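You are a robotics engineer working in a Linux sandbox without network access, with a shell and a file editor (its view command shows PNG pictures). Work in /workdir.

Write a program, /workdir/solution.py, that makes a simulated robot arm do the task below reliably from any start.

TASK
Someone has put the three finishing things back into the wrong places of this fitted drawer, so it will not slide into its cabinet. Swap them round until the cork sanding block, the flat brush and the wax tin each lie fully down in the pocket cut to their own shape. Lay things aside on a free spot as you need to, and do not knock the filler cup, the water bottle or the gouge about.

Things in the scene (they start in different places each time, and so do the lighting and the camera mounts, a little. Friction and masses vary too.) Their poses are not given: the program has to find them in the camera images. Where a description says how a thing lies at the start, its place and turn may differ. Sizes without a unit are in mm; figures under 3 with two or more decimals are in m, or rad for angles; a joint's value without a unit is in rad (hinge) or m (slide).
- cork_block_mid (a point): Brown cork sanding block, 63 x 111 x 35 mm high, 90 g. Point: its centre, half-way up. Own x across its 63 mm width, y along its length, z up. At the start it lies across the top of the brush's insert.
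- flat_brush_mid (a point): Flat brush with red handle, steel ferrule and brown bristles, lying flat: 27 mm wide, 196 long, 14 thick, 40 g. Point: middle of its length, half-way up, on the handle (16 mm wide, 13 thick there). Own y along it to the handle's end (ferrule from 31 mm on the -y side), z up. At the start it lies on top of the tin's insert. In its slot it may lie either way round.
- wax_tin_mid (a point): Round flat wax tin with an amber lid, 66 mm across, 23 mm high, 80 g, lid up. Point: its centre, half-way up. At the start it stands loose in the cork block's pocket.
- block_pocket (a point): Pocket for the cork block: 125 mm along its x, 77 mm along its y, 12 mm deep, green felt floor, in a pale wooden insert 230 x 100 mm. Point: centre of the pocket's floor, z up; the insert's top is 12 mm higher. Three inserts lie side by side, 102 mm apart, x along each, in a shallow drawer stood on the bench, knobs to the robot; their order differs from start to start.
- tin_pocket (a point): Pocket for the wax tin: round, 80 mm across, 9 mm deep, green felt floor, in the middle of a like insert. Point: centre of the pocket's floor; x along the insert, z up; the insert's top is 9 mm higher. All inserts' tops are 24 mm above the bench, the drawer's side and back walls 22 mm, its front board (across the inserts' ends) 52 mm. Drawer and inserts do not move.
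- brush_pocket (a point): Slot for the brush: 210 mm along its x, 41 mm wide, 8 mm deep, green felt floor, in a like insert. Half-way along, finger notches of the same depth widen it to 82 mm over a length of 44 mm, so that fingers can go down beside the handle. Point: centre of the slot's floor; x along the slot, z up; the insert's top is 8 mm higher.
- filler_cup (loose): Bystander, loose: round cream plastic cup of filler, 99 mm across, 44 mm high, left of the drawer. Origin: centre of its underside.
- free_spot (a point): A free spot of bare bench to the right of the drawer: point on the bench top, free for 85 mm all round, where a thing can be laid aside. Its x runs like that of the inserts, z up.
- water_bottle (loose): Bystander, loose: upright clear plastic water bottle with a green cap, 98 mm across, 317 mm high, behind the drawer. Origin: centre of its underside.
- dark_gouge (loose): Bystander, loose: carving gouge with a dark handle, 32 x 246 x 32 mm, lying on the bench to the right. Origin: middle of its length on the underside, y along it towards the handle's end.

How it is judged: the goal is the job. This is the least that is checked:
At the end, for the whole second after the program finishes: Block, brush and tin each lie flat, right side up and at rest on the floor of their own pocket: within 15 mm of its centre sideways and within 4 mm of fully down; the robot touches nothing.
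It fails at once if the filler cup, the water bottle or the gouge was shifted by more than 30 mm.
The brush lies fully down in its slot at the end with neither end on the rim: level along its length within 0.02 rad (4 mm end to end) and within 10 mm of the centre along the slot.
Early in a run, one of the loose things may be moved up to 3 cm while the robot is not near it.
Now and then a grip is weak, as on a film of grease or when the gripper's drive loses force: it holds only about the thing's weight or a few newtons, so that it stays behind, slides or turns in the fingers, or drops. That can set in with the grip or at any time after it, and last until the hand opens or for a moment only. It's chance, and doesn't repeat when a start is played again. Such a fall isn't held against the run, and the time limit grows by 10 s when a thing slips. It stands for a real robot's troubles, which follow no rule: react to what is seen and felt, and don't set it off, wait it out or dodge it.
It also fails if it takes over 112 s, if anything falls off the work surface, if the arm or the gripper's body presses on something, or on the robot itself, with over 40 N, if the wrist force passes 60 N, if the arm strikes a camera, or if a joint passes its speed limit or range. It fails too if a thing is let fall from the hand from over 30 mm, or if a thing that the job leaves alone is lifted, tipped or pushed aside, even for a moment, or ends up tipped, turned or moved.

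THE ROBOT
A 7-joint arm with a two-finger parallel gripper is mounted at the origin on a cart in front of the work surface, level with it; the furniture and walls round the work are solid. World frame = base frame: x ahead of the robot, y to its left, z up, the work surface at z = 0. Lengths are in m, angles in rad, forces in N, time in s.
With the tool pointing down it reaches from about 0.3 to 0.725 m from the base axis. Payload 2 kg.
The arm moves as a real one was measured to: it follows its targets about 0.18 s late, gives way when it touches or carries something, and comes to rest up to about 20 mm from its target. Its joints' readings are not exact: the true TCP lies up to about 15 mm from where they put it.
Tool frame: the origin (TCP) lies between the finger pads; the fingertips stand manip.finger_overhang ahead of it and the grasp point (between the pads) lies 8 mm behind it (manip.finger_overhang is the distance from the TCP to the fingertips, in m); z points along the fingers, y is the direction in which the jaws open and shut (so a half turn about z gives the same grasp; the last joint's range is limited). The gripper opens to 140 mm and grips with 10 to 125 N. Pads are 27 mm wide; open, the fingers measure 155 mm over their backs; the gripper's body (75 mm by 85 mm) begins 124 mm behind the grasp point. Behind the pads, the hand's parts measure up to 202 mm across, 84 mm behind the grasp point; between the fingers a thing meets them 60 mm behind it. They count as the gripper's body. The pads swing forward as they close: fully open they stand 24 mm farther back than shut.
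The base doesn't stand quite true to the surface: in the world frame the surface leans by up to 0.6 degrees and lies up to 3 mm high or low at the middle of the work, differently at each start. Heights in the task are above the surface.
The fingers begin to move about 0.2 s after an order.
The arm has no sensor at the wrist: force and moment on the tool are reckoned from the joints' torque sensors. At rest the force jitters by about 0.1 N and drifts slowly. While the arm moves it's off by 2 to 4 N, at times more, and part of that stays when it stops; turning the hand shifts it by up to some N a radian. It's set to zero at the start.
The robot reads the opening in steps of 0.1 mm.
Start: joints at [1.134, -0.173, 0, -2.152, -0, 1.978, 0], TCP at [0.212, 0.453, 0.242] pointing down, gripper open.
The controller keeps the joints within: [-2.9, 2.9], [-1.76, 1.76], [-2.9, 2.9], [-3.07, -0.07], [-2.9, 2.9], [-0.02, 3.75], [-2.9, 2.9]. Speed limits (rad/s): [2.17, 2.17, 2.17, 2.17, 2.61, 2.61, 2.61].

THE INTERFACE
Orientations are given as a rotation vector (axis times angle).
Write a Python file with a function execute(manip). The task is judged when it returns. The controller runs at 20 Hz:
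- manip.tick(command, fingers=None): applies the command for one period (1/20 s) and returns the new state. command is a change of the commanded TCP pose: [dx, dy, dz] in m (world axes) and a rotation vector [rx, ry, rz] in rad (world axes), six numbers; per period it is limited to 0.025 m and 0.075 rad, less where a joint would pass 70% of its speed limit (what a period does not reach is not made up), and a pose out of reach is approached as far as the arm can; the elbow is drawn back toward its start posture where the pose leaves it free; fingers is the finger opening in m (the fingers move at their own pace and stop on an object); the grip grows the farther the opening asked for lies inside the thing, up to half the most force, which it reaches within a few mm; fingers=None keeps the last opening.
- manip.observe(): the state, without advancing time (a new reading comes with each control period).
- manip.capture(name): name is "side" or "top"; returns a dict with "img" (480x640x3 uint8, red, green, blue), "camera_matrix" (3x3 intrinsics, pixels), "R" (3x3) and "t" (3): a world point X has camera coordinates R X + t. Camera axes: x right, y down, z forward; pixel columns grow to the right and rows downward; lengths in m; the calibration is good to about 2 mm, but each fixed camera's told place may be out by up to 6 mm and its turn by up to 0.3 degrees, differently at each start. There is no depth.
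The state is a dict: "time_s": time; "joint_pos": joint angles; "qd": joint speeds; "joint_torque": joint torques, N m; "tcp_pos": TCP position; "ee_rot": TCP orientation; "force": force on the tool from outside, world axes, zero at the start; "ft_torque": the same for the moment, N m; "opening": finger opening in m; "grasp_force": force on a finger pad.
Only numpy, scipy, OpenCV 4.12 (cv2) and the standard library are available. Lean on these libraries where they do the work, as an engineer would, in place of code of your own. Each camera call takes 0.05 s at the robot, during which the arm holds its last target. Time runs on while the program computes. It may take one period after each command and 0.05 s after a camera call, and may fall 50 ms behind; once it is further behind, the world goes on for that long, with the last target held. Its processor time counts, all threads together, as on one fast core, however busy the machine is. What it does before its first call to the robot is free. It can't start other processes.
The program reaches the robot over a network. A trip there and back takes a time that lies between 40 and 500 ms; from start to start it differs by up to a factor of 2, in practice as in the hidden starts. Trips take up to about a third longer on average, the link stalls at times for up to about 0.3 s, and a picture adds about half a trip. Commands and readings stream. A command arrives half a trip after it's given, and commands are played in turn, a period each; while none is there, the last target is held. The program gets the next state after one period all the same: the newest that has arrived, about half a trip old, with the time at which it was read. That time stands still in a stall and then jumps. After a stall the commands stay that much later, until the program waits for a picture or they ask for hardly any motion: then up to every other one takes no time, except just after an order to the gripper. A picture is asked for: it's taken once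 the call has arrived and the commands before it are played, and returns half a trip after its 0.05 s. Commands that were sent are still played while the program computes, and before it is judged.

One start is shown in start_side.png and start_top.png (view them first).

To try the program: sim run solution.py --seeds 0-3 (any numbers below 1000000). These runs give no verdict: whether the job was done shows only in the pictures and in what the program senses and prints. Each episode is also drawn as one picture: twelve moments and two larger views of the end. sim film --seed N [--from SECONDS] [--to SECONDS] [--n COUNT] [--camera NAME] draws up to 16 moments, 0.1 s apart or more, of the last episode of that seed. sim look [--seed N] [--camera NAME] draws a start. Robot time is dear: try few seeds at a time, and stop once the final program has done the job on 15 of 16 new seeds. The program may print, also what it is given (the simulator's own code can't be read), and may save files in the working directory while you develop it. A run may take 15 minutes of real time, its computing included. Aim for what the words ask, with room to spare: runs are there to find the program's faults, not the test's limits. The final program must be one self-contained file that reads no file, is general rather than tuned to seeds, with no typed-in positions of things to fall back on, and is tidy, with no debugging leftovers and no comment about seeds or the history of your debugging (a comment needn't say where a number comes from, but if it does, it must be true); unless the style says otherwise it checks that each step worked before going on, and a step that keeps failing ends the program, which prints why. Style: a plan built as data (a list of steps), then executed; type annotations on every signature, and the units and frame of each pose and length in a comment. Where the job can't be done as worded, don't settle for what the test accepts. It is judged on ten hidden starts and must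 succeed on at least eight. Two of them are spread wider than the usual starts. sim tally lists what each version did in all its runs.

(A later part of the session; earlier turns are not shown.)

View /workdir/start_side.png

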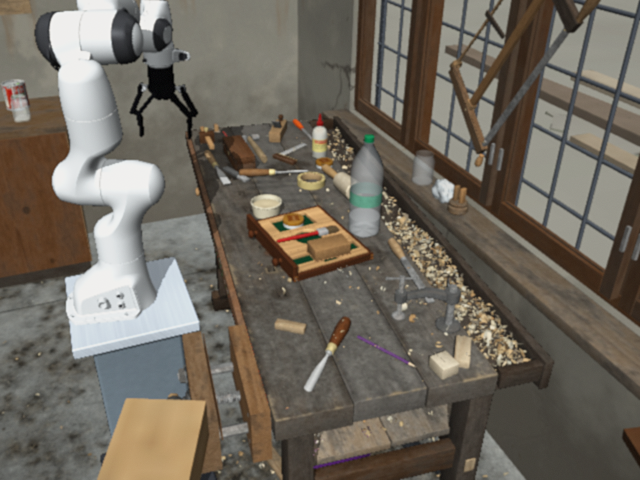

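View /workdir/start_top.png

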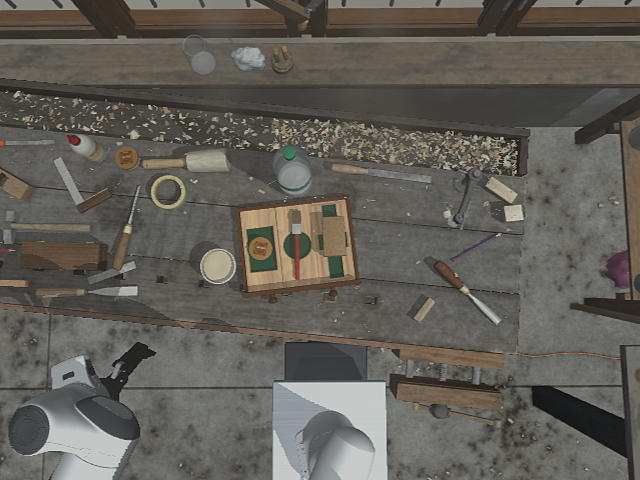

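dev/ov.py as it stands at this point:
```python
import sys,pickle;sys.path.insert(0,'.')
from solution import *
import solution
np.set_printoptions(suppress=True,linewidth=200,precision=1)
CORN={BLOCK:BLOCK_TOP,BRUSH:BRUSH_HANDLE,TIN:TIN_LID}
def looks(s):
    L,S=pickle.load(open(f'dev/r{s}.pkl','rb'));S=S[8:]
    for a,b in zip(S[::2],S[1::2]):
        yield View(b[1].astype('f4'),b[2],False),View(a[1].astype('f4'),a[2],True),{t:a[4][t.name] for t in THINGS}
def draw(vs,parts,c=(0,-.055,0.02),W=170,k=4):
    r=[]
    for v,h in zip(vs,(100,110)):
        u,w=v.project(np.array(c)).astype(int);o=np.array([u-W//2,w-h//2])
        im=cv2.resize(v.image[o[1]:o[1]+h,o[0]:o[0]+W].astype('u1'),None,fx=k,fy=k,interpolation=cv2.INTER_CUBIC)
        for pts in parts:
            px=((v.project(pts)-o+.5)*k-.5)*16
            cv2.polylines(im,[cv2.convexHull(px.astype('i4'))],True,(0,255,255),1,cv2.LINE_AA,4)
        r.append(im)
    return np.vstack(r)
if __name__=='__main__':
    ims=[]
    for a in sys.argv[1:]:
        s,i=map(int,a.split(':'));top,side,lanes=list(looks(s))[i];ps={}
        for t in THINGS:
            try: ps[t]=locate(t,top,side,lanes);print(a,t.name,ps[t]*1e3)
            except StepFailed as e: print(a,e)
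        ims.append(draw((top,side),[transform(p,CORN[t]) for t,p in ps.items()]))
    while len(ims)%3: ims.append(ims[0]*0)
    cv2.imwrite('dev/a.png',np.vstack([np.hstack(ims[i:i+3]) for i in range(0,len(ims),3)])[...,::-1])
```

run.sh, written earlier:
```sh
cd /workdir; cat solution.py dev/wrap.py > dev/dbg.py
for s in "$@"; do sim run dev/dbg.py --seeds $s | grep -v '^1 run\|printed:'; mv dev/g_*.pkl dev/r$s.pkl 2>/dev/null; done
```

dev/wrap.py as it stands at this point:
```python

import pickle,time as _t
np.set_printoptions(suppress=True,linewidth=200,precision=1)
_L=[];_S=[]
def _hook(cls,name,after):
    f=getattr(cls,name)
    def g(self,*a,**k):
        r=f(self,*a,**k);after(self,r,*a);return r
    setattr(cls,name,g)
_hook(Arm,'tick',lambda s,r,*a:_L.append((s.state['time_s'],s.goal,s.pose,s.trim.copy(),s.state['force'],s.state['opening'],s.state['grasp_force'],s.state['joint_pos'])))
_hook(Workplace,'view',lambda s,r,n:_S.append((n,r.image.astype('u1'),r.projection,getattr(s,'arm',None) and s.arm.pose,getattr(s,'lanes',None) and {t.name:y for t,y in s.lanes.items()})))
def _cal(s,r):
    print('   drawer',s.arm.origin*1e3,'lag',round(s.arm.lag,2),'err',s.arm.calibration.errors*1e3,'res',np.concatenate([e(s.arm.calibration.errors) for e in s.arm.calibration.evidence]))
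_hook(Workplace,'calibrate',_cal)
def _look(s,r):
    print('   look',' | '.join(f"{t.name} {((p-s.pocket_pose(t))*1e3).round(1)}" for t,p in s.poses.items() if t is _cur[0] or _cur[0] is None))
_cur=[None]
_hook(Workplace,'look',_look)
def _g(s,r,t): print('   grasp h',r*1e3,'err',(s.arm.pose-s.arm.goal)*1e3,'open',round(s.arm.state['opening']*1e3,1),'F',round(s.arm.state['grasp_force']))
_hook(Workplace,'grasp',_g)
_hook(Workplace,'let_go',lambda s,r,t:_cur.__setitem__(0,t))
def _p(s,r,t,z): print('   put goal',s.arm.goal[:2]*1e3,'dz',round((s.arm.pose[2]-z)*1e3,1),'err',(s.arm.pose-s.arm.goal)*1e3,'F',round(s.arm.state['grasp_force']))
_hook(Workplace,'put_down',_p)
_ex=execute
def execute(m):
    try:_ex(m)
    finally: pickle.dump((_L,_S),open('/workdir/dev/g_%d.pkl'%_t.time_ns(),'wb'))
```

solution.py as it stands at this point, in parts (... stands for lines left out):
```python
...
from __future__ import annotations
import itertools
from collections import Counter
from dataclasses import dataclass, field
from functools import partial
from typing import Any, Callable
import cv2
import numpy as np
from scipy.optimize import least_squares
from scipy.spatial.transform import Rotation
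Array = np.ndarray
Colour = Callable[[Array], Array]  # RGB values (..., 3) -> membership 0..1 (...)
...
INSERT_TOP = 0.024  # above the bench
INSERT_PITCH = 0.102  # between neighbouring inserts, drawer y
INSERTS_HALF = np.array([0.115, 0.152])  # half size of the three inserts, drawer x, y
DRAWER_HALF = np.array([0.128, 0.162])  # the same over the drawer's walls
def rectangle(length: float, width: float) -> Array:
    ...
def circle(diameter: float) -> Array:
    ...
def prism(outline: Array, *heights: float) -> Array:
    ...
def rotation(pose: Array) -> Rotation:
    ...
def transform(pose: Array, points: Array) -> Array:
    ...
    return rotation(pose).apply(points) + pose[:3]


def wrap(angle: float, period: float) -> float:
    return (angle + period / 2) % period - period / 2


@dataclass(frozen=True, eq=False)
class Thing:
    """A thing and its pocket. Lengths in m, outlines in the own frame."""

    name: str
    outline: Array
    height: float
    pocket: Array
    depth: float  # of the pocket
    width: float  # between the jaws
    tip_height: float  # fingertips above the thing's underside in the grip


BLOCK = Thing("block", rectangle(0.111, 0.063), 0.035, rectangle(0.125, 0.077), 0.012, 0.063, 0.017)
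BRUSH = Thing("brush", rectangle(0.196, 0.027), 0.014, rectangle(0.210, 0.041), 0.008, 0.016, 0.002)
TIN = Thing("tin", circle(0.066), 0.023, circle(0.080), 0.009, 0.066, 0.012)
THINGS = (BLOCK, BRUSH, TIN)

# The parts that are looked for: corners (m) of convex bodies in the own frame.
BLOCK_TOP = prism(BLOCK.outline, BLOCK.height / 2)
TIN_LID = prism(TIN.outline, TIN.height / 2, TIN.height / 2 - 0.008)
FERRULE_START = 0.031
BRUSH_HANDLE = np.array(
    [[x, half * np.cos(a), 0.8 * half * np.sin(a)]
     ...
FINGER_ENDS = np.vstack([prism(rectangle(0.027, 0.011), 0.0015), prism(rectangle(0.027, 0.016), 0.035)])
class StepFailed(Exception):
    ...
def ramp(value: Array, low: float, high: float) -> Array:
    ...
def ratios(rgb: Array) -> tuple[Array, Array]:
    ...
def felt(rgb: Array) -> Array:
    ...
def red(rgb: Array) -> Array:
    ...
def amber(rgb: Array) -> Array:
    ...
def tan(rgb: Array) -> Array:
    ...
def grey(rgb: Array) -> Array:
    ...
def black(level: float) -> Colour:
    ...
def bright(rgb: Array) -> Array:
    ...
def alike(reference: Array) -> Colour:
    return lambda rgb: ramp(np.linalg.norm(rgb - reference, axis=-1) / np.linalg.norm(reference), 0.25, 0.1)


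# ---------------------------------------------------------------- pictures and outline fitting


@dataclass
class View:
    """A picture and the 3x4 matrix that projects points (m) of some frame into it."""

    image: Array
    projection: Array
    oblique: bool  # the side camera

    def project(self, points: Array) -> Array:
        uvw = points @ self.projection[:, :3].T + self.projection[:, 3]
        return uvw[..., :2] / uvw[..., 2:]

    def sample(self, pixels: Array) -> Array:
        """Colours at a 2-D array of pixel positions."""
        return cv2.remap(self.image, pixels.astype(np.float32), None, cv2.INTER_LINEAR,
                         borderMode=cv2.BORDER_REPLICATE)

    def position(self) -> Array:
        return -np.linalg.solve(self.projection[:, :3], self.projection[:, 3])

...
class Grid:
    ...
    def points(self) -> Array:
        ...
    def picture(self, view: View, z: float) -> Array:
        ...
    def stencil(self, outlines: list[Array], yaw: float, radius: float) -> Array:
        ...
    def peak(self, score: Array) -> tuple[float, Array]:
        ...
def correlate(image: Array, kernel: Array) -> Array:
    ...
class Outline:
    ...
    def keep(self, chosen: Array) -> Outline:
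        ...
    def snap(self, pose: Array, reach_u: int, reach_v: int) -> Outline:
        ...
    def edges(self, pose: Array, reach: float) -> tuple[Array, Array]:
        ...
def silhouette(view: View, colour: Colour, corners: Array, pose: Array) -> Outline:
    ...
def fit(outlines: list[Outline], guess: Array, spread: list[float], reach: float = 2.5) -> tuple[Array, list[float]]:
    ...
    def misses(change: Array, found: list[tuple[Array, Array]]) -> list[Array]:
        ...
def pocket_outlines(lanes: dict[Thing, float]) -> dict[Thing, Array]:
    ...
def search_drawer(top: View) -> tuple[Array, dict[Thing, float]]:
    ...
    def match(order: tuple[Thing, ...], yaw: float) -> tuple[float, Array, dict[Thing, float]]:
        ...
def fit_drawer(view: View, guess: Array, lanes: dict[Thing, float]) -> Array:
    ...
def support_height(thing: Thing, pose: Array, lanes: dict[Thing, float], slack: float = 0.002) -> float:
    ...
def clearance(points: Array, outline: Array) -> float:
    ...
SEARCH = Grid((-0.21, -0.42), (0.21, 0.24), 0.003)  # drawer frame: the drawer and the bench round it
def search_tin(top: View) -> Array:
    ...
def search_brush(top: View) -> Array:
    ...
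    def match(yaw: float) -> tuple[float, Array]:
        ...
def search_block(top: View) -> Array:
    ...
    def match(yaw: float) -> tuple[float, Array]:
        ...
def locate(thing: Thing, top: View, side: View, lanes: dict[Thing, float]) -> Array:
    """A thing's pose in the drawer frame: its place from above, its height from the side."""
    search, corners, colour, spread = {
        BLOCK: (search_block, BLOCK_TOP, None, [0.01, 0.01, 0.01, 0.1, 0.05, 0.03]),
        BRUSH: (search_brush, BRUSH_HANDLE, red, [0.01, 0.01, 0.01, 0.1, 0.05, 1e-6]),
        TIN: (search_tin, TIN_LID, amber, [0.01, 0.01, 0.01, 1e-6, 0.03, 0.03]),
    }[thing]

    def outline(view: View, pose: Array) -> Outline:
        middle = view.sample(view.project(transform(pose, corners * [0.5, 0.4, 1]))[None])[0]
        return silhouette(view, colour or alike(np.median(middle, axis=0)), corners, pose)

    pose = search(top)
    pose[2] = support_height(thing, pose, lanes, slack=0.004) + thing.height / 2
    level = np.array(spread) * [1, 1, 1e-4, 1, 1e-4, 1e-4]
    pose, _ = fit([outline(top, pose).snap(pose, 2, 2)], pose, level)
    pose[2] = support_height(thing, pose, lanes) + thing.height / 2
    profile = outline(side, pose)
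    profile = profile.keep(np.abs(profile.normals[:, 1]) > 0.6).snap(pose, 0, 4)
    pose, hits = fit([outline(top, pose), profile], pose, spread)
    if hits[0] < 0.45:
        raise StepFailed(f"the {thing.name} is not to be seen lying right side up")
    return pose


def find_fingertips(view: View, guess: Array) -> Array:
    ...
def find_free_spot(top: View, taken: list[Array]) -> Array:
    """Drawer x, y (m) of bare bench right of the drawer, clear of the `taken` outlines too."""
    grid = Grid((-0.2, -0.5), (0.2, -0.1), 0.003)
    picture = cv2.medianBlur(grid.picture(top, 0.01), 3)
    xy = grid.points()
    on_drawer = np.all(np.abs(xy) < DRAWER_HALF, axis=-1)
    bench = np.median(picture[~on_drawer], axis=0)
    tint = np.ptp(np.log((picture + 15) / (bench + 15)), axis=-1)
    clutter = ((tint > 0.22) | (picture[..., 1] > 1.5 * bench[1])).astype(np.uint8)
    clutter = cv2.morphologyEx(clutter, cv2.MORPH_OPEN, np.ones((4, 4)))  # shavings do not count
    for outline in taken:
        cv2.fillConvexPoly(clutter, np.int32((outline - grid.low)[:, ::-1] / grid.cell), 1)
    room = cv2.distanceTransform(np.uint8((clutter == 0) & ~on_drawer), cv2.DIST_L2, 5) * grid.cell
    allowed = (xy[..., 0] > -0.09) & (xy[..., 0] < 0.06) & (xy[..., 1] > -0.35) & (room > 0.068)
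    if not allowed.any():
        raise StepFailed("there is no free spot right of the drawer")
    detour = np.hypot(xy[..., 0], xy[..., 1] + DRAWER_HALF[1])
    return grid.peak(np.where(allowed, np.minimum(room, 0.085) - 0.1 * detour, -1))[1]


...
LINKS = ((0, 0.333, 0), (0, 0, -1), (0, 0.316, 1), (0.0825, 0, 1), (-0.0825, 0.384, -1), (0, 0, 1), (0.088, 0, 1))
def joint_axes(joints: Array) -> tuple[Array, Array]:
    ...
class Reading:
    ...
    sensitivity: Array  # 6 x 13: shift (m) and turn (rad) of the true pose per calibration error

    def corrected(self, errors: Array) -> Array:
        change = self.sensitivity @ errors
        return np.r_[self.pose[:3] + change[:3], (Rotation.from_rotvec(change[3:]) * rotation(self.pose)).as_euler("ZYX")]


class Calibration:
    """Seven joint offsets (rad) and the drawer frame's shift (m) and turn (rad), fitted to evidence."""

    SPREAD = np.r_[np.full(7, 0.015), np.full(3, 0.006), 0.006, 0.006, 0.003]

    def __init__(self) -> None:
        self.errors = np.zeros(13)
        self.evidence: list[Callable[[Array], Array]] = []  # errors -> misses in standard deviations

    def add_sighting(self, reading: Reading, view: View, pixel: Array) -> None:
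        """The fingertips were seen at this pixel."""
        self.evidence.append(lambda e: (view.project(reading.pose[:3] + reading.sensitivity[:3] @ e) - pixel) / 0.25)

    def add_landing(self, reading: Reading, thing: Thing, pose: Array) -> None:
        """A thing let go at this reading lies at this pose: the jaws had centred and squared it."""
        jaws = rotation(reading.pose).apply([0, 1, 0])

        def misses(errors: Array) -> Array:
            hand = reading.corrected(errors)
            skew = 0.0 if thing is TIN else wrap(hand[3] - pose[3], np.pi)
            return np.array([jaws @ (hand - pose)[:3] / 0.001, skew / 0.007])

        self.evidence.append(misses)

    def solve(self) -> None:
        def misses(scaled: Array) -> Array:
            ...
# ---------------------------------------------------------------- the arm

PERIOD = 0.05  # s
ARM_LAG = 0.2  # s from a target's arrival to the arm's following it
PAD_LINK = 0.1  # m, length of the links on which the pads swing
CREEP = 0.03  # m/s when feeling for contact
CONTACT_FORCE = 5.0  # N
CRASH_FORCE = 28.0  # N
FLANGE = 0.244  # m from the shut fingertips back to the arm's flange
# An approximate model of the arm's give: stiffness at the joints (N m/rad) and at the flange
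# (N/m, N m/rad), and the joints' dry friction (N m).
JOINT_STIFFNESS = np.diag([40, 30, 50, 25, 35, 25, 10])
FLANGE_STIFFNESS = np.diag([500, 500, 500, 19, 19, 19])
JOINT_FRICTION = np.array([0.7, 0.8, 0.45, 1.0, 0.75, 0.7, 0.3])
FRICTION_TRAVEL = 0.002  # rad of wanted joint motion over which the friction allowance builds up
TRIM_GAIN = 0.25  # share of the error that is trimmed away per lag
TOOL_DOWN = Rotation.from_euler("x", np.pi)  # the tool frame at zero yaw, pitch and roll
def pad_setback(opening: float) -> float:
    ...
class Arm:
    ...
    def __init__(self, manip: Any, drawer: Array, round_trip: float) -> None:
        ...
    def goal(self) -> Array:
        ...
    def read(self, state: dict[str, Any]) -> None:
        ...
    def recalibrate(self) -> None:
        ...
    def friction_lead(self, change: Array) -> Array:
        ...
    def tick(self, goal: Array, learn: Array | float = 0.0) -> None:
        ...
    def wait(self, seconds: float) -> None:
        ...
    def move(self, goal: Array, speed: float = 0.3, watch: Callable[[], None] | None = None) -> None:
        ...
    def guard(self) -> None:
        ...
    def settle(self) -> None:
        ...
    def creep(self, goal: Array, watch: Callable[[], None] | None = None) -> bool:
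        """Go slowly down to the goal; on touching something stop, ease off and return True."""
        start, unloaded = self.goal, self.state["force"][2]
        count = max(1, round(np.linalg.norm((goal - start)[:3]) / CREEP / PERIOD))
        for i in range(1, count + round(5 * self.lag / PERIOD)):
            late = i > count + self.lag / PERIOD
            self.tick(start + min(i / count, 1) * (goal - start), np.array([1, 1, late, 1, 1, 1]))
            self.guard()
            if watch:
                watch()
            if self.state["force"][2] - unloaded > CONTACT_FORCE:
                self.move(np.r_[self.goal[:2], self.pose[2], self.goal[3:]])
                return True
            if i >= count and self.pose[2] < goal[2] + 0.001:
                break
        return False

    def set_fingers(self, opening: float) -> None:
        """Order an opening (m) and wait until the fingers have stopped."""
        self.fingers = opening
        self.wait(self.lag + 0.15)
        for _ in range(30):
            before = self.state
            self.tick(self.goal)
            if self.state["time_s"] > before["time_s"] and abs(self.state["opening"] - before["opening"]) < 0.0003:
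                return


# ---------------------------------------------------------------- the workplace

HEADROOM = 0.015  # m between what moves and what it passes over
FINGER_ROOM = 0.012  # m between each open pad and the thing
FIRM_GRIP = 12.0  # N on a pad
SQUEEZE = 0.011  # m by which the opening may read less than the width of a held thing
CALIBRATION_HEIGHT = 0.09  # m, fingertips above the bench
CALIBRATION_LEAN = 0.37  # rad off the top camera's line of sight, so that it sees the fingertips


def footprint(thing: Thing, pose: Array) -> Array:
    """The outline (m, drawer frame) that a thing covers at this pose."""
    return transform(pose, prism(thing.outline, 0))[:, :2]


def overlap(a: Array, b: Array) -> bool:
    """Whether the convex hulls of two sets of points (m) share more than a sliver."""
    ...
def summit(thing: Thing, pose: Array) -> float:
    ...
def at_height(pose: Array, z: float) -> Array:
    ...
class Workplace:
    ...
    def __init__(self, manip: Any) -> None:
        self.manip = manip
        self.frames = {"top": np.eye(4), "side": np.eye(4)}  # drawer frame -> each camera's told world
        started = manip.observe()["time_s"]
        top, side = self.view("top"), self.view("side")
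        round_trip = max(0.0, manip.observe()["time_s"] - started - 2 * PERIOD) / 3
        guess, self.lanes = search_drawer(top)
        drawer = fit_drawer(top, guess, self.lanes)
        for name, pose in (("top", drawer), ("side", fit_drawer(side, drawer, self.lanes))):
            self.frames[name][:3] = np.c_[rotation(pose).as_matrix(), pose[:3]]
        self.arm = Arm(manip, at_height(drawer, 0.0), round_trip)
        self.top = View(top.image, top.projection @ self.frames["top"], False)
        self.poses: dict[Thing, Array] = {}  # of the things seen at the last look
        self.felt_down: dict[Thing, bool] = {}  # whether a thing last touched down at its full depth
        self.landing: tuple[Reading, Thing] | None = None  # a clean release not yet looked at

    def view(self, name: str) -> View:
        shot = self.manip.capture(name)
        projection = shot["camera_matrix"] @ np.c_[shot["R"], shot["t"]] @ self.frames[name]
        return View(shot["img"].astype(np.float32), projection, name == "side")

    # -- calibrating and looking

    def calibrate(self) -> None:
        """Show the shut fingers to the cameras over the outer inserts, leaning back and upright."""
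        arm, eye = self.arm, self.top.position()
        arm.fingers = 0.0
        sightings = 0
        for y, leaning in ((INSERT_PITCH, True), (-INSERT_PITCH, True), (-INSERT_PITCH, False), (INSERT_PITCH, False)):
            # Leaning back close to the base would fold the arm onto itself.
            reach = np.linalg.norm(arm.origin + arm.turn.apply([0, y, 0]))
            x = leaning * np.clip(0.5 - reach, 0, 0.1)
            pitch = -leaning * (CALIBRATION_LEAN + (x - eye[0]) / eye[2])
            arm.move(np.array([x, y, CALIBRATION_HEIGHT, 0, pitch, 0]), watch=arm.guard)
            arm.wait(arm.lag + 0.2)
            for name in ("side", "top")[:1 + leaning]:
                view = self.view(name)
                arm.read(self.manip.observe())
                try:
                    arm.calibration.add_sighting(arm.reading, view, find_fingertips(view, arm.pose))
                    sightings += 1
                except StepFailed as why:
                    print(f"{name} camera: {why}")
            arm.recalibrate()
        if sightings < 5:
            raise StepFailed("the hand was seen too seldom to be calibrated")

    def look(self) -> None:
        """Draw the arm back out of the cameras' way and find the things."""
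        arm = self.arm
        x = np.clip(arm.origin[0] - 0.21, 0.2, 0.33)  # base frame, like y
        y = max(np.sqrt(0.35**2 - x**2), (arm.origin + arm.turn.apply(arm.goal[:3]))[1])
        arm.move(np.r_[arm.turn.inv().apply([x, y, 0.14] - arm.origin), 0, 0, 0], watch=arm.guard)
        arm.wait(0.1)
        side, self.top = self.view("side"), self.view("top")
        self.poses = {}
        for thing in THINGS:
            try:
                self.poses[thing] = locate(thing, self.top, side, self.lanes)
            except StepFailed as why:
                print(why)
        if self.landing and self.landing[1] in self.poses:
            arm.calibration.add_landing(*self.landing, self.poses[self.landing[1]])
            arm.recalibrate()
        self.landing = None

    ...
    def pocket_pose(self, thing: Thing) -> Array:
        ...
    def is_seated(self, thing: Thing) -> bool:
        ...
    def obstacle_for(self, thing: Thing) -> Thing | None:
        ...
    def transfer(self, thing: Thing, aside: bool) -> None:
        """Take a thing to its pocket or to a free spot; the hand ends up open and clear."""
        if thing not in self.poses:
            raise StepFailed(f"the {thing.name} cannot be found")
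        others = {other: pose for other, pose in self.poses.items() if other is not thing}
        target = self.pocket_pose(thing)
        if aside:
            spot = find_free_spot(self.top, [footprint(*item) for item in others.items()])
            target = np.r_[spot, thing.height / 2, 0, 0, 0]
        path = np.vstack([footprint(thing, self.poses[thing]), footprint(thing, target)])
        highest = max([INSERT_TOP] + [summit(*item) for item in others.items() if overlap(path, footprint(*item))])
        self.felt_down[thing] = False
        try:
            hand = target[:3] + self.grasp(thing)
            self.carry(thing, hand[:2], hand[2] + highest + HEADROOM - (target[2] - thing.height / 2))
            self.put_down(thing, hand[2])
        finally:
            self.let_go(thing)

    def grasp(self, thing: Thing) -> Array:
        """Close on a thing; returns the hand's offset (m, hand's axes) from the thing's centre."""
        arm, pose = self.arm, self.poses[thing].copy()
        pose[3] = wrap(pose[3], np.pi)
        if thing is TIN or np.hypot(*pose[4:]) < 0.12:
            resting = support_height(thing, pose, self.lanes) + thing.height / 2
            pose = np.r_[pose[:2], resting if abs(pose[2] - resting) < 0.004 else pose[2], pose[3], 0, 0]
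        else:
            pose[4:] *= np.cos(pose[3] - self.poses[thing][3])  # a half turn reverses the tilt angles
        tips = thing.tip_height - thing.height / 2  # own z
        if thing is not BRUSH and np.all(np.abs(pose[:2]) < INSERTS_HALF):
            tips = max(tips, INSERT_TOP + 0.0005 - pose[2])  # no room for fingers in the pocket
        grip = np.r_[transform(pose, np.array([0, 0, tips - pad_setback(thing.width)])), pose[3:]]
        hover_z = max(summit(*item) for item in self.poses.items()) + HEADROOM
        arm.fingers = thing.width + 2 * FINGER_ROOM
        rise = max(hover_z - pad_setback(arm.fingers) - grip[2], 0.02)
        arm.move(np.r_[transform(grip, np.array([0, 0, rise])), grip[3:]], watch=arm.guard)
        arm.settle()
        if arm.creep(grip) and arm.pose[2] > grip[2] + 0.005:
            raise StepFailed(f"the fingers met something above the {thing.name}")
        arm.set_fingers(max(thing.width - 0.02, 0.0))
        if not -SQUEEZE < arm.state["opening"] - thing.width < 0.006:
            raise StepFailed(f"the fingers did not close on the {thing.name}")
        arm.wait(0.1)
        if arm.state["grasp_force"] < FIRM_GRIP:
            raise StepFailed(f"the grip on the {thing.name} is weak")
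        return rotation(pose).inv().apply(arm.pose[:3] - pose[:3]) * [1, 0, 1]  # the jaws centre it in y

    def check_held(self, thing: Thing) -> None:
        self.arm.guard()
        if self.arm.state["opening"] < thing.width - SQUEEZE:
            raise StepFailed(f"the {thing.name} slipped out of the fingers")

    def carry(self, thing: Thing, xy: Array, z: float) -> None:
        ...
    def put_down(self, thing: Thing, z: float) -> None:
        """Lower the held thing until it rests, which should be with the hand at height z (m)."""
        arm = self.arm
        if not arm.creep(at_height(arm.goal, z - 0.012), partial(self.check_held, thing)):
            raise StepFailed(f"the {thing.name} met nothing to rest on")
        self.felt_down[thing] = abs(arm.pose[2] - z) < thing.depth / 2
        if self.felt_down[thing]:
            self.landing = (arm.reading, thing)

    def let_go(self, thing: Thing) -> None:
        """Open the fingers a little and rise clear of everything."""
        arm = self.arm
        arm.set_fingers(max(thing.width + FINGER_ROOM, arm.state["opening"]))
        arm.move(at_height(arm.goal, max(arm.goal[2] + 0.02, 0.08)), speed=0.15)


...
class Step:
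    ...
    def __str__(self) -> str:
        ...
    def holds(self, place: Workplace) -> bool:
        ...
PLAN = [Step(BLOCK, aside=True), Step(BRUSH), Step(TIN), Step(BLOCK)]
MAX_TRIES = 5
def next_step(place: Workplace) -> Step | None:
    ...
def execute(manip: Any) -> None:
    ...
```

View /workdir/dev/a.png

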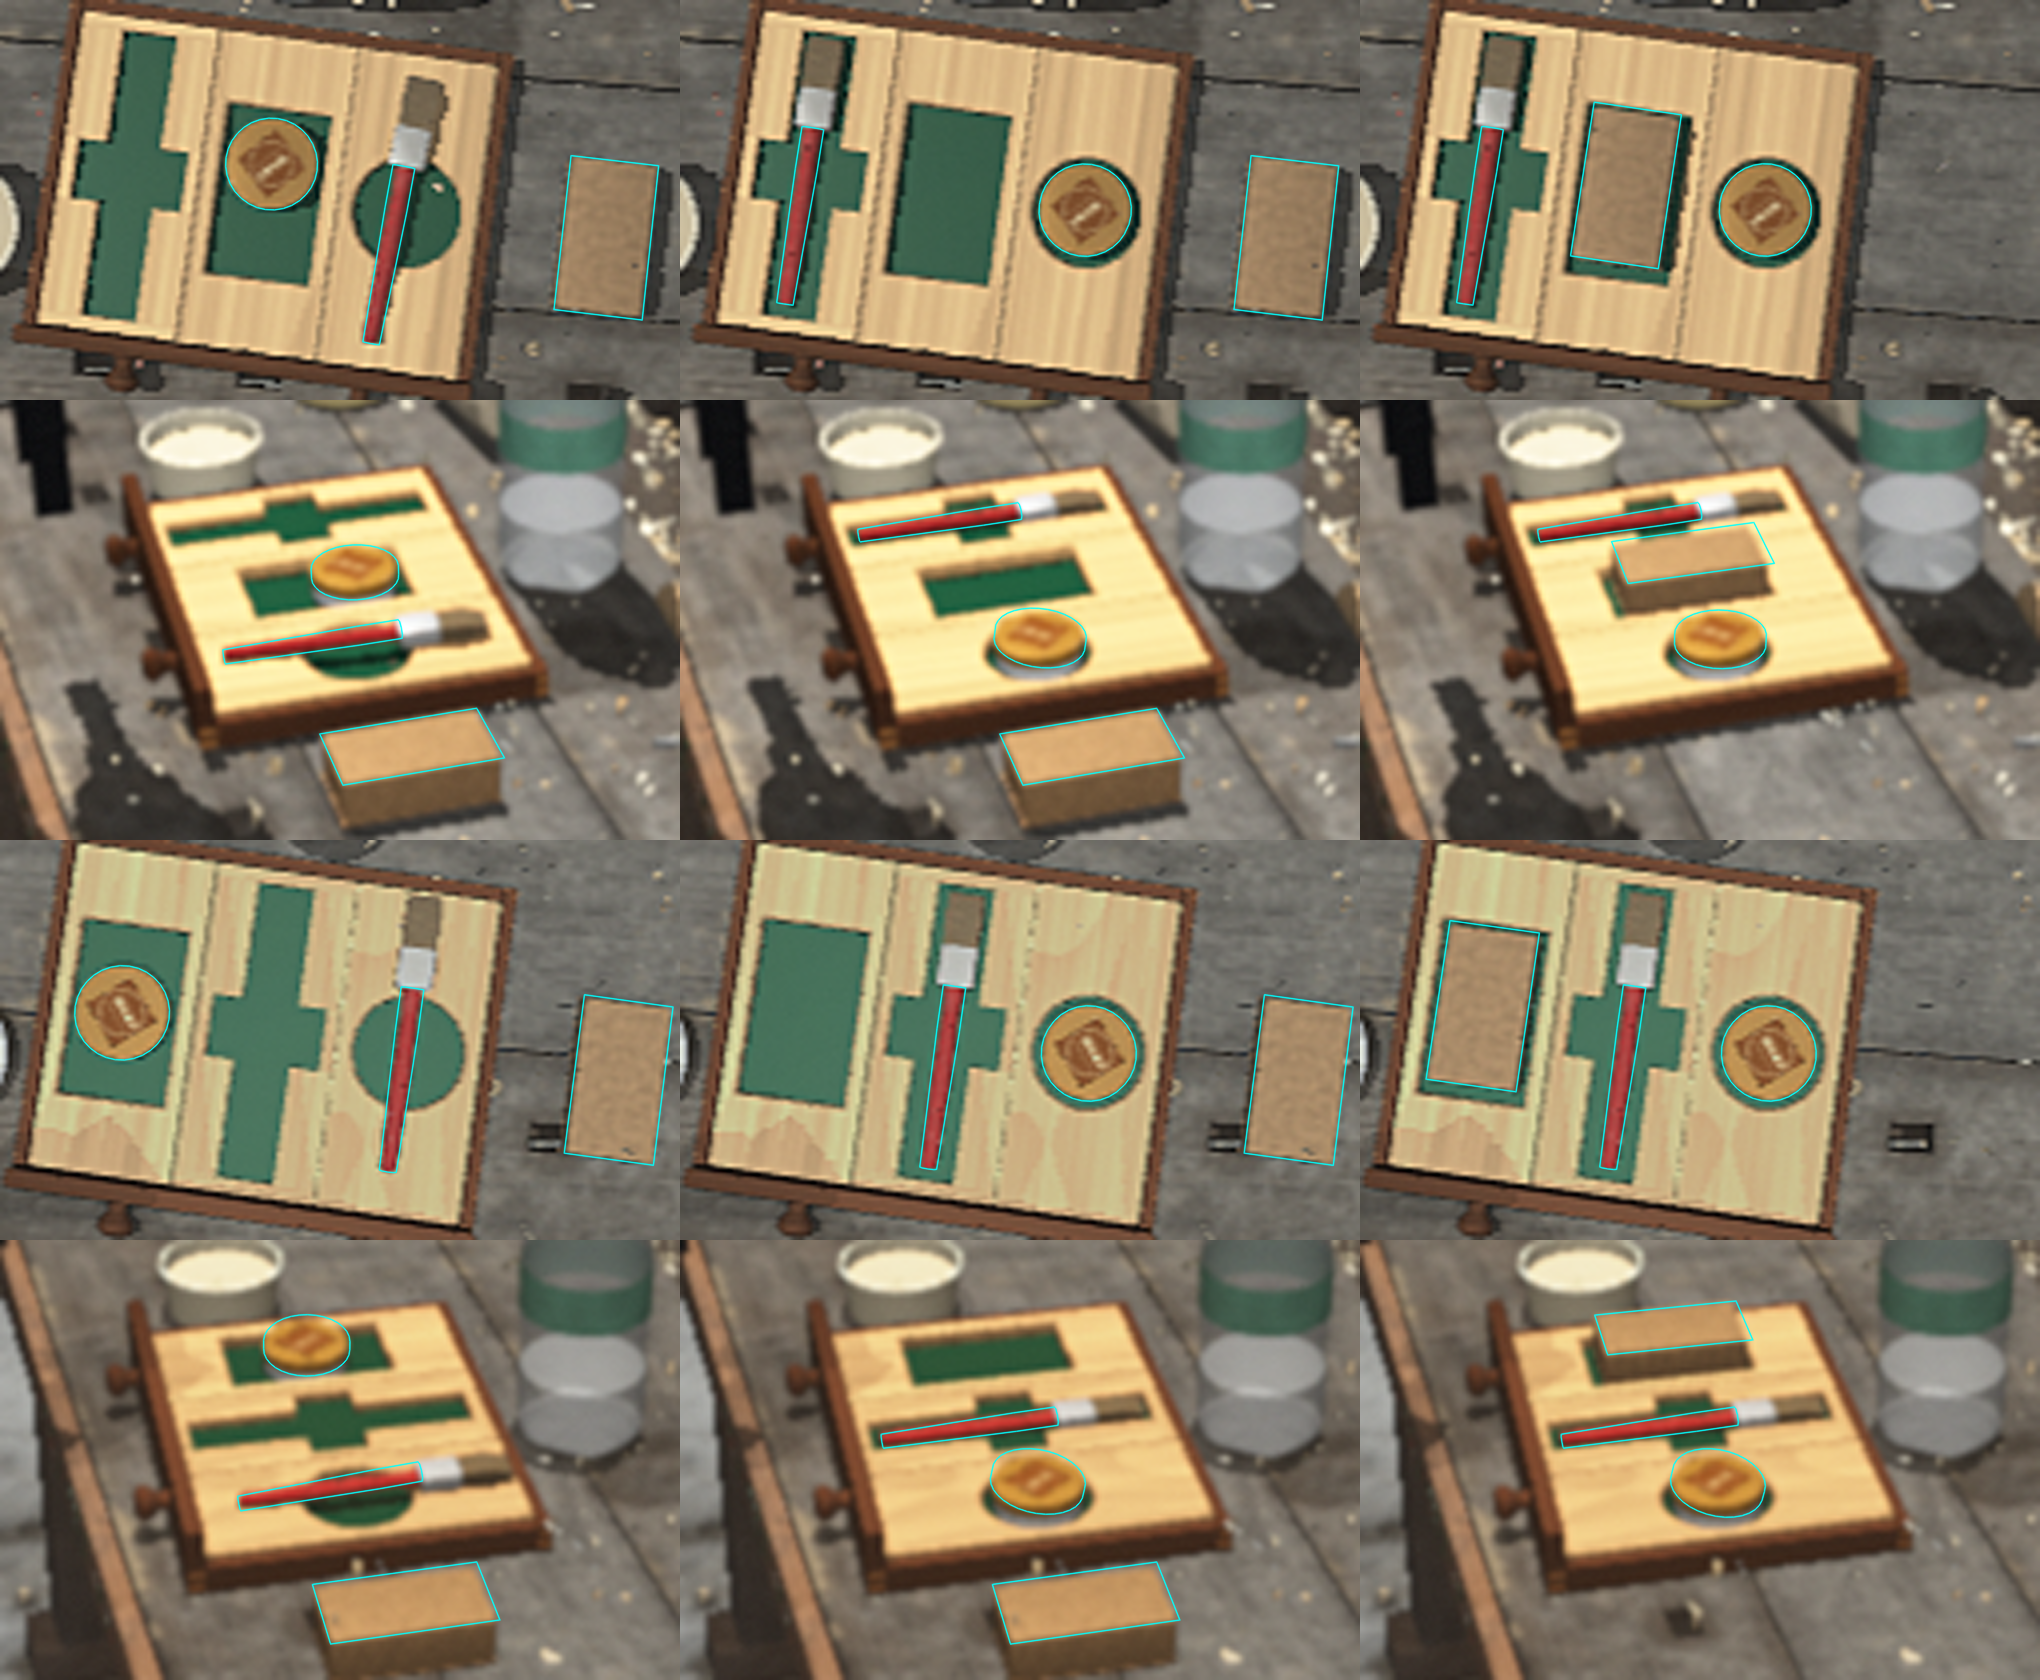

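```bash
cd /workdir; python3 - <<'E'
s=open('solution.py').read()
def R(a,b):
    global s
    assert s.count(a)==1,(s.count(a),a)
    s=s.replace(a,b)
def B(a,z,b):
    global s
    i=s.index(a);j=s.index(z,i);s=s[:i]+b+s[j:]
R("[0.01, 0.01, 0.01, 1e-6, 0.03, 0.03]","[0.01, 0.01, 0.01, 1e-6, 1e-6, 1e-6]")
R("    clutter = cv2.morphologyEx(clutter, cv2.MORPH_OPEN, np.ones((4, 4)))  # shavings do not count\n",
"""    _, labels, stats, _ = cv2.connectedComponentsWithStats(clutter)
    clutter[stats[labels, cv2.CC_STAT_AREA] * grid.cell**2 < 0.018**2] = 0  # shavings do not count
""")
B("    def add_landing","    def solve",'''    def add_landing(self, grip: Grip, release: Reading, pose: Array) -> None:
        """A thing taken in this grip and let go at this reading was then seen at this pose."""

        def misses(errors: Array) -> Array:
            before = grip.offset(grip.reading.corrected(errors), grip.seen)
            hand = release.corrected(errors)
            after = grip.offset(hand, pose)
            skew = 0.0 if grip.thing is TIN else wrap(hand[3] - pose[3], np.pi)
            # The jaws centre and square a thing; along the pads it stays where it was taken.
            return np.array([(after[0] - before[0]) / 0.0015, after[1] / 0.001, skew / 0.007])

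        if np.abs(misses(self.errors)[0]) < 4:  # else it has slipped on the way
            self.evidence.append(misses)

    def worst_miss(self) -> float:
        return max(np.abs(item(self.errors)).max() for item in self.evidence)

''')
R('''class Calibration:''','''@dataclass
class Grip:
    """How a thing was taken."""

    thing: Thing
    seen: Array  # the thing's pose beforehand, drawer frame
    reading: Reading  # of the hand as the fingers closed

    @staticmethod
    def offset(hand: Array, pose: Array) -> Array:
        """The hand's offset (m, hand's axes) from a thing's centre."""
        return rotation(hand).inv().apply((hand - pose)[:3])


class Calibration:''')
R('''            if self.state["force"][2] - unloaded > CONTACT_FORCE:
''','''            early = self.pose[2] > goal[2] + OVERTRAVEL + 0.004  # a touch up here has to be firmer to count
            if self.state["force"][2] - unloaded > CONTACT_FORCE * (1.7 if early else 1):
''')
R("CRASH_FORCE = 28.0  # N\n","CRASH_FORCE = 28.0  # N\nFIRM_GRIP = 12.0  # N on a pad\nOVERTRAVEL = 0.012  # m by which to aim below a surface that is to be touched\n")
R("FIRM_GRIP = 12.0  # N on a pad\nSQUEEZE","SQUEEZE")
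R("FINGER_ROOM = 0.012","FINGER_ROOM = 0.011")
B("    def set_fingers","\n\n# -------",'''    def set_fingers(self, opening: float) -> None:
        """Order an opening (m) and wait until it is reached or the pads press on something."""
        closing = opening < self.state["opening"]
        self.fingers = opening
        for _ in range(round((self.lag + 1.0) / PERIOD)):
            self.tick(self.goal)
            if abs(self.state["opening"] - opening) < 0.002 or (closing and self.state["grasp_force"] > FIRM_GRIP):
                return
''')
B("    def calibrate(self)","    def look(self)",'''    def calibrate(self) -> None:
        """Show the shut fingers to the cameras, until the sightings agree with each other."""
        arm = self.arm
        arm.fingers = 0.0
        for x in (0.0, 0.025, -0.025):  # each try has another background
            arm.calibration.evidence.clear()
            for y, leaning in CALIBRATION_STOPS:
                self.show_fingers(x, y, leaning)
            if len(arm.calibration.evidence) >= 5 and arm.calibration.worst_miss() < 6:
                return
            print("the sightings of the fingertips are too few or disagree")
        raise StepFailed("the hand could not be calibrated")

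    def show_fingers(self, x: float, y: float, leaning: bool) -> None:
        """Sight the fingertips over x, y (m). The top camera sees them only if the hand leans back."""
        arm, eye, pitch = self.arm, self.top.position(), 0.0
        if leaning:
            # Leaning back close to the base would fold the arm onto itself.
            x += np.clip(0.5 - np.linalg.norm(arm.origin + arm.turn.apply([x, y, 0])), 0, 0.12)
            pitch = -CALIBRATION_LEAN - (x - eye[0]) / eye[2]
        arm.move(np.array([x, y, CALIBRATION_HEIGHT, 0, pitch, 0]), watch=arm.guard)
        arm.wait(arm.lag + 0.2)
        for name in ("side", "top") if leaning else ("side",):
            view = self.view(name)
            arm.read(self.manip.observe())
            try:
                arm.calibration.add_sighting(arm.reading, view, find_fingertips(view, arm.pose))
            except StepFailed as why:
                print(f"{name} camera: {why}")
        arm.recalibrate()

''')
R("so that it sees the fingertips\n","so that it sees the fingertips\n# Where the fingers are shown: drawer y (m), and whether the hand leans back.\nCALIBRATION_STOPS = ((INSERT_PITCH, True), (-INSERT_PITCH, True), (-INSERT_PITCH, False), (INSERT_PITCH, False))\n")
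R('''        if self.landing and self.landing[1] in self.poses:
            arm.calibration.add_landing(*self.landing, self.poses[self.landing[1]])
''','''        if self.landing and self.landing[0].thing in self.poses:
            arm.calibration.add_landing(*self.landing, self.poses[self.landing[0].thing])
''')
R("tuple[Reading, Thing] | None","tuple[Grip, Reading] | None")
B("            hand = target[:3] + self.grasp","        finally:",'''            grip = self.grasp(thing)
            # Where the hand has to be for the thing to be at its target; the jaws centre it in y.
            along = grip.offset(grip.reading.corrected(arm.calibration.errors), grip.seen)[0]
            hand = target[:3] + [along, 0, grip.offset(arm.pose, grip.seen)[2]]
            self.carry(thing, hand[:2], hand[2] + highest + HEADROOM - (target[2] - thing.height / 2))
            self.felt_down[thing] = self.put_down(thing, hand[2])
            if self.felt_down[thing]:
                self.landing = (grip, arm.reading)
''')
R("        others = {other: pose for other, pose in self.poses.items() if other is not thing}\n","        arm = self.arm\n        others = {other: pose for other, pose in self.poses.items() if other is not thing}\n")
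R('''    def grasp(self, thing: Thing) -> Array:
        """Close on a thing; returns the hand's offset (m, hand's axes) from the thing's centre."""''','''    def grasp(self, thing: Thing) -> Grip:
        """Come down round a thing and close on it across its width."""''')
R("        arm.set_fingers(max(thing.width - 0.02, 0.0))\n","        arm.wait(0.15)\n        reading = arm.reading\n        arm.set_fingers(max(thing.width - 0.02, 0.0))\n")
R('''        arm.wait(0.1)
        if arm.state["grasp_force"]''','''        if arm.state["grasp_force"]''')
B("        return rotation(pose).inv().apply(arm.pose","\n\n    def check_held","        return Grip(thing, pose, reading)")
B("    def check_held","    def let_go",'''    def is_held(self, thing: Thing) -> bool:
        return self.arm.state["opening"] > thing.width - SQUEEZE

    def check_held(self, thing: Thing) -> None:
        self.arm.guard()
        if not self.is_held(thing):
            raise StepFailed(f"the {thing.name} slipped out of the fingers")

    def carry(self, thing: Thing, xy: Array, z: float) -> None:
        """Lift the hand to z and take it over xy (m), level and square to the drawer."""
        arm, watch = self.arm, partial(self.check_held, thing)
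        z = max(z, arm.goal[2] + HEADROOM)
        try:
            arm.move(np.r_[arm.goal[:2], z, arm.goal[3], 0, 0], speed=0.1, watch=watch)
            arm.wait(arm.lag)
            watch()
            arm.move(np.r_[xy, z, 0, 0, 0], speed=0.2, watch=watch)
            arm.settle()
        except StepFailed:
            if self.is_held(thing):  # never let go in the air
                arm.wait(arm.lag + 0.2)
                arm.creep(at_height(arm.goal, -OVERTRAVEL), watch)
            raise

    def put_down(self, thing: Thing, z: float) -> bool:
        """Lower the held thing until it rests; True if the hand is then at about height z (m)."""
        arm = self.arm
        if not arm.creep(at_height(arm.goal, z - OVERTRAVEL), partial(self.check_held, thing)):
            raise StepFailed(f"the {thing.name} met nothing to rest on")
        return abs(arm.pose[2] - z) < thing.depth / 2

''')
open('solution.py','w').write(s)
w=open('dev/wrap.py').read().replace("'   grasp h',r*1e3,","'   grasp',")
open('dev/wrap.py','w').write(w)
E
cat > dev/t3.py <<'E'
from ov import *
from solution import prism
LK=[l for s in range(6) for l in looks(s)]
for th in (.006,.008,.010):
    solution.TIN_LID=prism(TIN.outline,TIN.height/2,TIN.height/2-th)
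    r=[]
    for t,s,l in LK: p=locate(TIN,t,s,l);r.append(p[2]-TIN.height/2-support_height(TIN,p,l))
    print(th,np.array(r)*1e3)
r=[]
for t,s,l in LK: p=locate(BRUSH,t,s,l);r.append([p[2]-BRUSH.height/2-support_height(BRUSH,p,l),p[4]])
print(np.array(r).T*1e3)
E
python3 dev/t3.py; bash dev/run.sh 6 7 8 9
```

```text
0.006 [-0.6 -5.  -4.6 -4.9 -1.4 -1.4  3.9  0.8  1.3 -2.2 -2.1  3.2 -3.  -3.  -3.2 -2.9 -3.2 -3.2 -3.2 -3.2  1.2  1.5  1.7  1.7  1.8  2.1 -0.9 -2.7 -2.4  0.3 -0.1]
0.008 [ 1.6 -3.2 -3.7 -3.7 -2.1 -2.1  4.5 -0.6 -0.  -1.4 -1.3  3.9 -3.  -3.  -1.6 -2.  -3.9 -3.8 -3.8 -5.5  3.4  2.   2.8  2.8  4.   4.  -1.6 -3.5 -3.4  1.  -1.4]
0.01 [ 3.1 -2.  -1.7 -2.1 -1.6 -1.6  4.6 -0.8 -0.9 -0.3 -0.2  1.9 -1.8 -1.8  0.3  0.2 -2.6 -2.6 -2.5 -4.2  4.9  2.6  2.2  2.3  5.6  5.5 -1.6 -2.4 -2.4 -1.1 -2.3]
[[  1.2   1.3   1.5  -0.5  -0.5  -0.5   1.1   1.    0.1   0.2   0.2   0.5   0.5  -1.4  -1.4  -1.5  -0.9  -1.   -0.8  -0.8  -0.9   2.2   2.1  -0.3  -0.4  -0.4  -0.7  -0.6  -0.5  -0.4  -0.4]
 [-62.7 -62.8 -68.  -19.4 -18.5 -19.8 -25.2 -24.1 -19.2 -19.2 -18.7 -42.  -41.8 -24.3 -23.5 -23.7 -41.6 -41.1 -30.8 -38.4 -37.7 -67.3 -67.6 -40.5 -40.3 -40.3 -41.4 -42.7 -27.3 -27.3 -27.2]]
seed 6: ran (64.63 s, 1.93 s of it while the program computed)
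  peaks (forces smoothed over 0.04 s; joint_speed as a share of its limit): {'wrist_N': 8.92, 'joint_speed': 0.4}
       drawer [497.1 122.6   0. ] lag 0.26 err [  4.8  10.1   5.8  -5.2   3.4 -24.5   0.    5.   -5.8   0.7  -4.5   0.5   1. ] res [ 1.5  0.4 -0.9  1.2 -0.6  0.3  0.3 -0.1  0.1  0.1  0.4 -1. ]
       look block [-14.8 106.4  10.2  38.   40.3   8.7] | brush [ -10.6 -209.8    8.6  105.7  -36.6   -0. ] | tin [ 2.7 99.3 -7.1  0.  -0.  -0. ]
     10.2 s: block aside
       grasp err [ 1.8  1.2  2.   2.3 -1.8  0.8] open 59.7 F 63
       put goal [  -1.3 -248. ] dz 0.8 err [-0.1  0.7 -0.3  0.8 -1.6  2.1] F 64
       look block [  -2.9 -246.5   -9.7   11.8    8.4   29.3]
     25.4 s: brush into its pocket
       grasp err [-1.6 -0.6  1.   3.7  1.6 -2.2] open 10.0 F 65
       put goal [ -2.1 102. ] dz -1.2 err [ 0.5 -0.3 -0.2 -3.6 -5.1  0.2] F 65
       look brush [  0.7   0.6  -0.7  -9.4 -49.6   0. ]
     37.3 s: tin into its pocket
       grasp err [ 0.6  0.3  1.6  1.9 -0.3  0.9] open 62.2 F 32
       put goal [  -2.1 -102. ] dz -3.0 err [ 0.1  1.1 -0.1 -1.2 -4.8  2.9] F 67
       look tin [-2.  -0.2 -3.   0.  -0.   0. ]
     48.6 s: block into its pocket
       grasp err [-1.   1.2  1.7 -0.8 -0.3  2.1] open 59.8 F 63
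       put goal [-2.1  0. ] dz -1.4 err [-0.1  0.  -0.  -0.9 -3.2 -0.9] F 63
       look block [  0.3   2.1  -2.6  -7.6  14.3 -12.6]
    All three things lie in their pockets.
seed 6 drawn, picture: /workdir/pics/film_31_6.png
seed 7: ran (63.26 s, 1.97 s of it while the program computed)
  peaks (forces smoothed over 0.04 s; joint_speed as a share of its limit): {'wrist_N': 10.01, 'joint_speed': 0.45}
       drawer [521.7 219.8   0. ] lag 0.25 err [  3.9  18.    0.2  -5.1   6.4 -22.3  -0.    4.6  -1.1   5.2 -11.9   0.3   0.6] res [ 0.4 -0.1 -0.6  0.5  2.   0.6 -0.1  2.   0.   0.3  0.4 -0.7]
       look block [  5.7 209.8   8.6 -84.1   8.4   1.6] | brush [   4.2 -111.4    8.     7.7  -49.4   -0. ] | tin [ -1.4 -98.    0.6   0.   -0.   -0. ]
     10.1 s: block aside
       grasp err [ 0.5  1.3 -0.1  1.2 -0.8  4.3] open 59.8 F 62
       put goal [  -1.6 -248. ] dz 2.9 err [ 0.3 -0.3 -0.7  0.3 -1.3  2.4] F 64
       look block [   3.4 -143.7  -10.9   12.6   -0.    -7.8]
     25.4 s: brush into its pocket
       grasp err [ 2.2  1.8  1.4  4.  -0.   3.9] open 10.0 F 64
       put goal [  1.4 102. ] dz -1.0 err [-0.1 -1.1  0.1  0.7 -4.3  0.8] F 64
       look brush [  0.6   2.4  -1.8 -16.5 -28.6  -0. ]
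     38.3 s: tin into its pocket
       grasp err [-0.1 -0.1  2.5  6.6 -1.7  0.4] open 60.7 F 65
       put goal [-2.8  0. ] dz -0.6 err [-0.5 -0.2 -0.1 -1.2 -2.6  1.5] F 65
       look tin [-3.3  2.9 -6.4  0.  -0.   0. ]
     49.3 s: block into its pocket
       grasp err [-1.   0.5  2.  -1.1 -0.2  2. ] open 59.7 F 63
       put goal [  -2.4 -102. ] dz -0.6 err [-0.7 -0.7 -0.1 -1.9 -2.8 -0.5] F 64
       look block [ -1.2  -1.1  -0.5  11.6  16.9 -10. ]
    All three things lie in their pockets.
seed 7 drawn, picture: /workdir/pics/film_32_7.png
seed 8: ran (73.7 s, 2.04 s of it while the program computed)
  peaks (forces smoothed over 0.04 s; joint_speed as a share of its limit): {'wrist_N': 9.2, 'joint_speed': 0.49}
       drawer [505.2 235.4   0. ] lag 0.24 err [ -2.5   7.5  -0.4  -4.2  13.6 -21.7  -0.   -0.6   0.1   1.   -4.    0.1  -0.1] res [ 1.1  0.  -0.2  0.6  1.1 -0.1 -0.4  1.8  0.6  0.4 -0.4 -0.5]
       look block [  5.  103.4   9.7  91.4   8.4  -8.4] | brush [  -9.2 -207.6   10.2 -202.1  -52.8    0. ] | tin [-14.8 101.5  -7.2   0.    0.    0. ]
      9.8 s: block aside
       grasp err [ 0.1  1.1  0.4  0.2 -2.6  2.1] open 59.8 F 63
       put goal [  -2. -251.] dz 0.9 err [ 0.2  0.3 -0.1  0.8 -1.7  0.4] F 64
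       look block [  -1.8 -248.5   -9.5   11.2   11.5   32.5]
     25.4 s: brush into its pocket
       grasp err [-1.1 -0.5 -0.3  0.3 -0.1 -0.4] open 10.7 F 54
       put goal [ -1.7 102. ] dz -0.8 err [ 1.  -1.6 -0.1  0.3 -7.2 -4.3] F 64
       look brush [-1.1 -1.9 -0.2 21.  -3.2 -0. ]
     36.5 s: tin into its pocket
       grasp err [ 2.3  1.7  2.1 -0.1 -3.   3.7] open 60.4 F 64
       put goal [  -2.7 -102. ] dz -4.8 err [ 0.2  1.9 -0.   0.  -5.1  3.3] F 65
       look tin [-5.1  1.9 -3.5  0.  -0.  -0. ]
     47.7 s: block into its pocket
       grasp err [-0.6 -0.3  2.   7.4 -1.2 -0.8] open 59.7 F 63
       put goal [-2.  0.] dz -1.5 err [ 0.3 -1.9 -0.   1.9 -5.  -6.7] F 63
       look block [  1.4   2.   -2.1 -15.7  43.9  -1.9]
     61.1 s: tin into its pocket
       grasp err [ 1.9 -0.5  1.3 -0.4 -2.9 -5.1] open 60.7 F 57
       put goal [  -0.5 -102. ] dz -3.5 err [ 1.4 -0.1 -3.8  2.2 -6.7 -1.5] F 11
       look tin [ 3.7 -0.3 -3.8  0.   0.   0. ]
    All three things lie in their pockets.
seed 8 drawn, picture: /workdir/pics/film_33_8.png
seed 9: ran (65.1 s, 1.78 s of it while the program computed)
  peaks (forces smoothed over 0.04 s; joint_speed as a share of its limit): {'wrist_N': 9.78, 'joint_speed': 0.4}
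       drawer [498.4 129.6   0. ] lag 0.26 err [  1.9   2.2  -0.4  -4.2  10.4 -21.   -0.    6.9   3.   -1.7  -1.3   0.7  -0. ] res [ 1.1 -0.  -0.4  0.8  0.8 -0.4 -0.1  1.2  0.2  0.4 -0.1 -0.1]
       look block [  2.4 104.3   9.6  24.1  18.9   5. ] | brush [  -4.5 -199.2    9.9  -50.6  -60.1   -0. ] | tin [-21.7  99.2  -7.3   0.   -0.    0. ]
     10.3 s: block aside
       grasp err [ 1.   1.4  2.8  0.4 -2.3  3.2] open 59.6 F 63
       put goal [   1.2 -248. ] dz -2.8 err [ 2.6  0.3 -0.   0.7 -8.3  1.2] F 63
       look block [   0.2 -245.9  -10.7   17.2    8.4    5.6]
     26.2 s: brush into its pocket
       grasp err [-0.9 -0.1  1.   1.9  0.1 -1.1] open 12.1 F 33
       put goal [ -1.6 102. ] dz -0.5 err [ 0.9 -0.8 -0.   3.2 -6.8 -2.4] F 65
       look brush [  0.    0.5  -0.6 -10.4 -50.7  -0. ]
     38.8 s: tin into its pocket
       grasp err [ 0.1  0.5  3.1 -0.7 -1.6  2.6] open 59.9 F 66
    the hand ran into something
       look tin [-1.8  1.3  4.4 -0.  -0.  -0. ]
     49.6 s: block into its pocket
       grasp err [-0.5  0.7  1.3 -0.3 -0.7  1.7] open 59.8 F 61
    the hand ran into something
       look block [ 0.1  0.7  1.4 12.9  2.  72.2]
    All three things lie in their pockets.
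seed 9 drawn, picture: /workdir/pics/film_34_9.png
```

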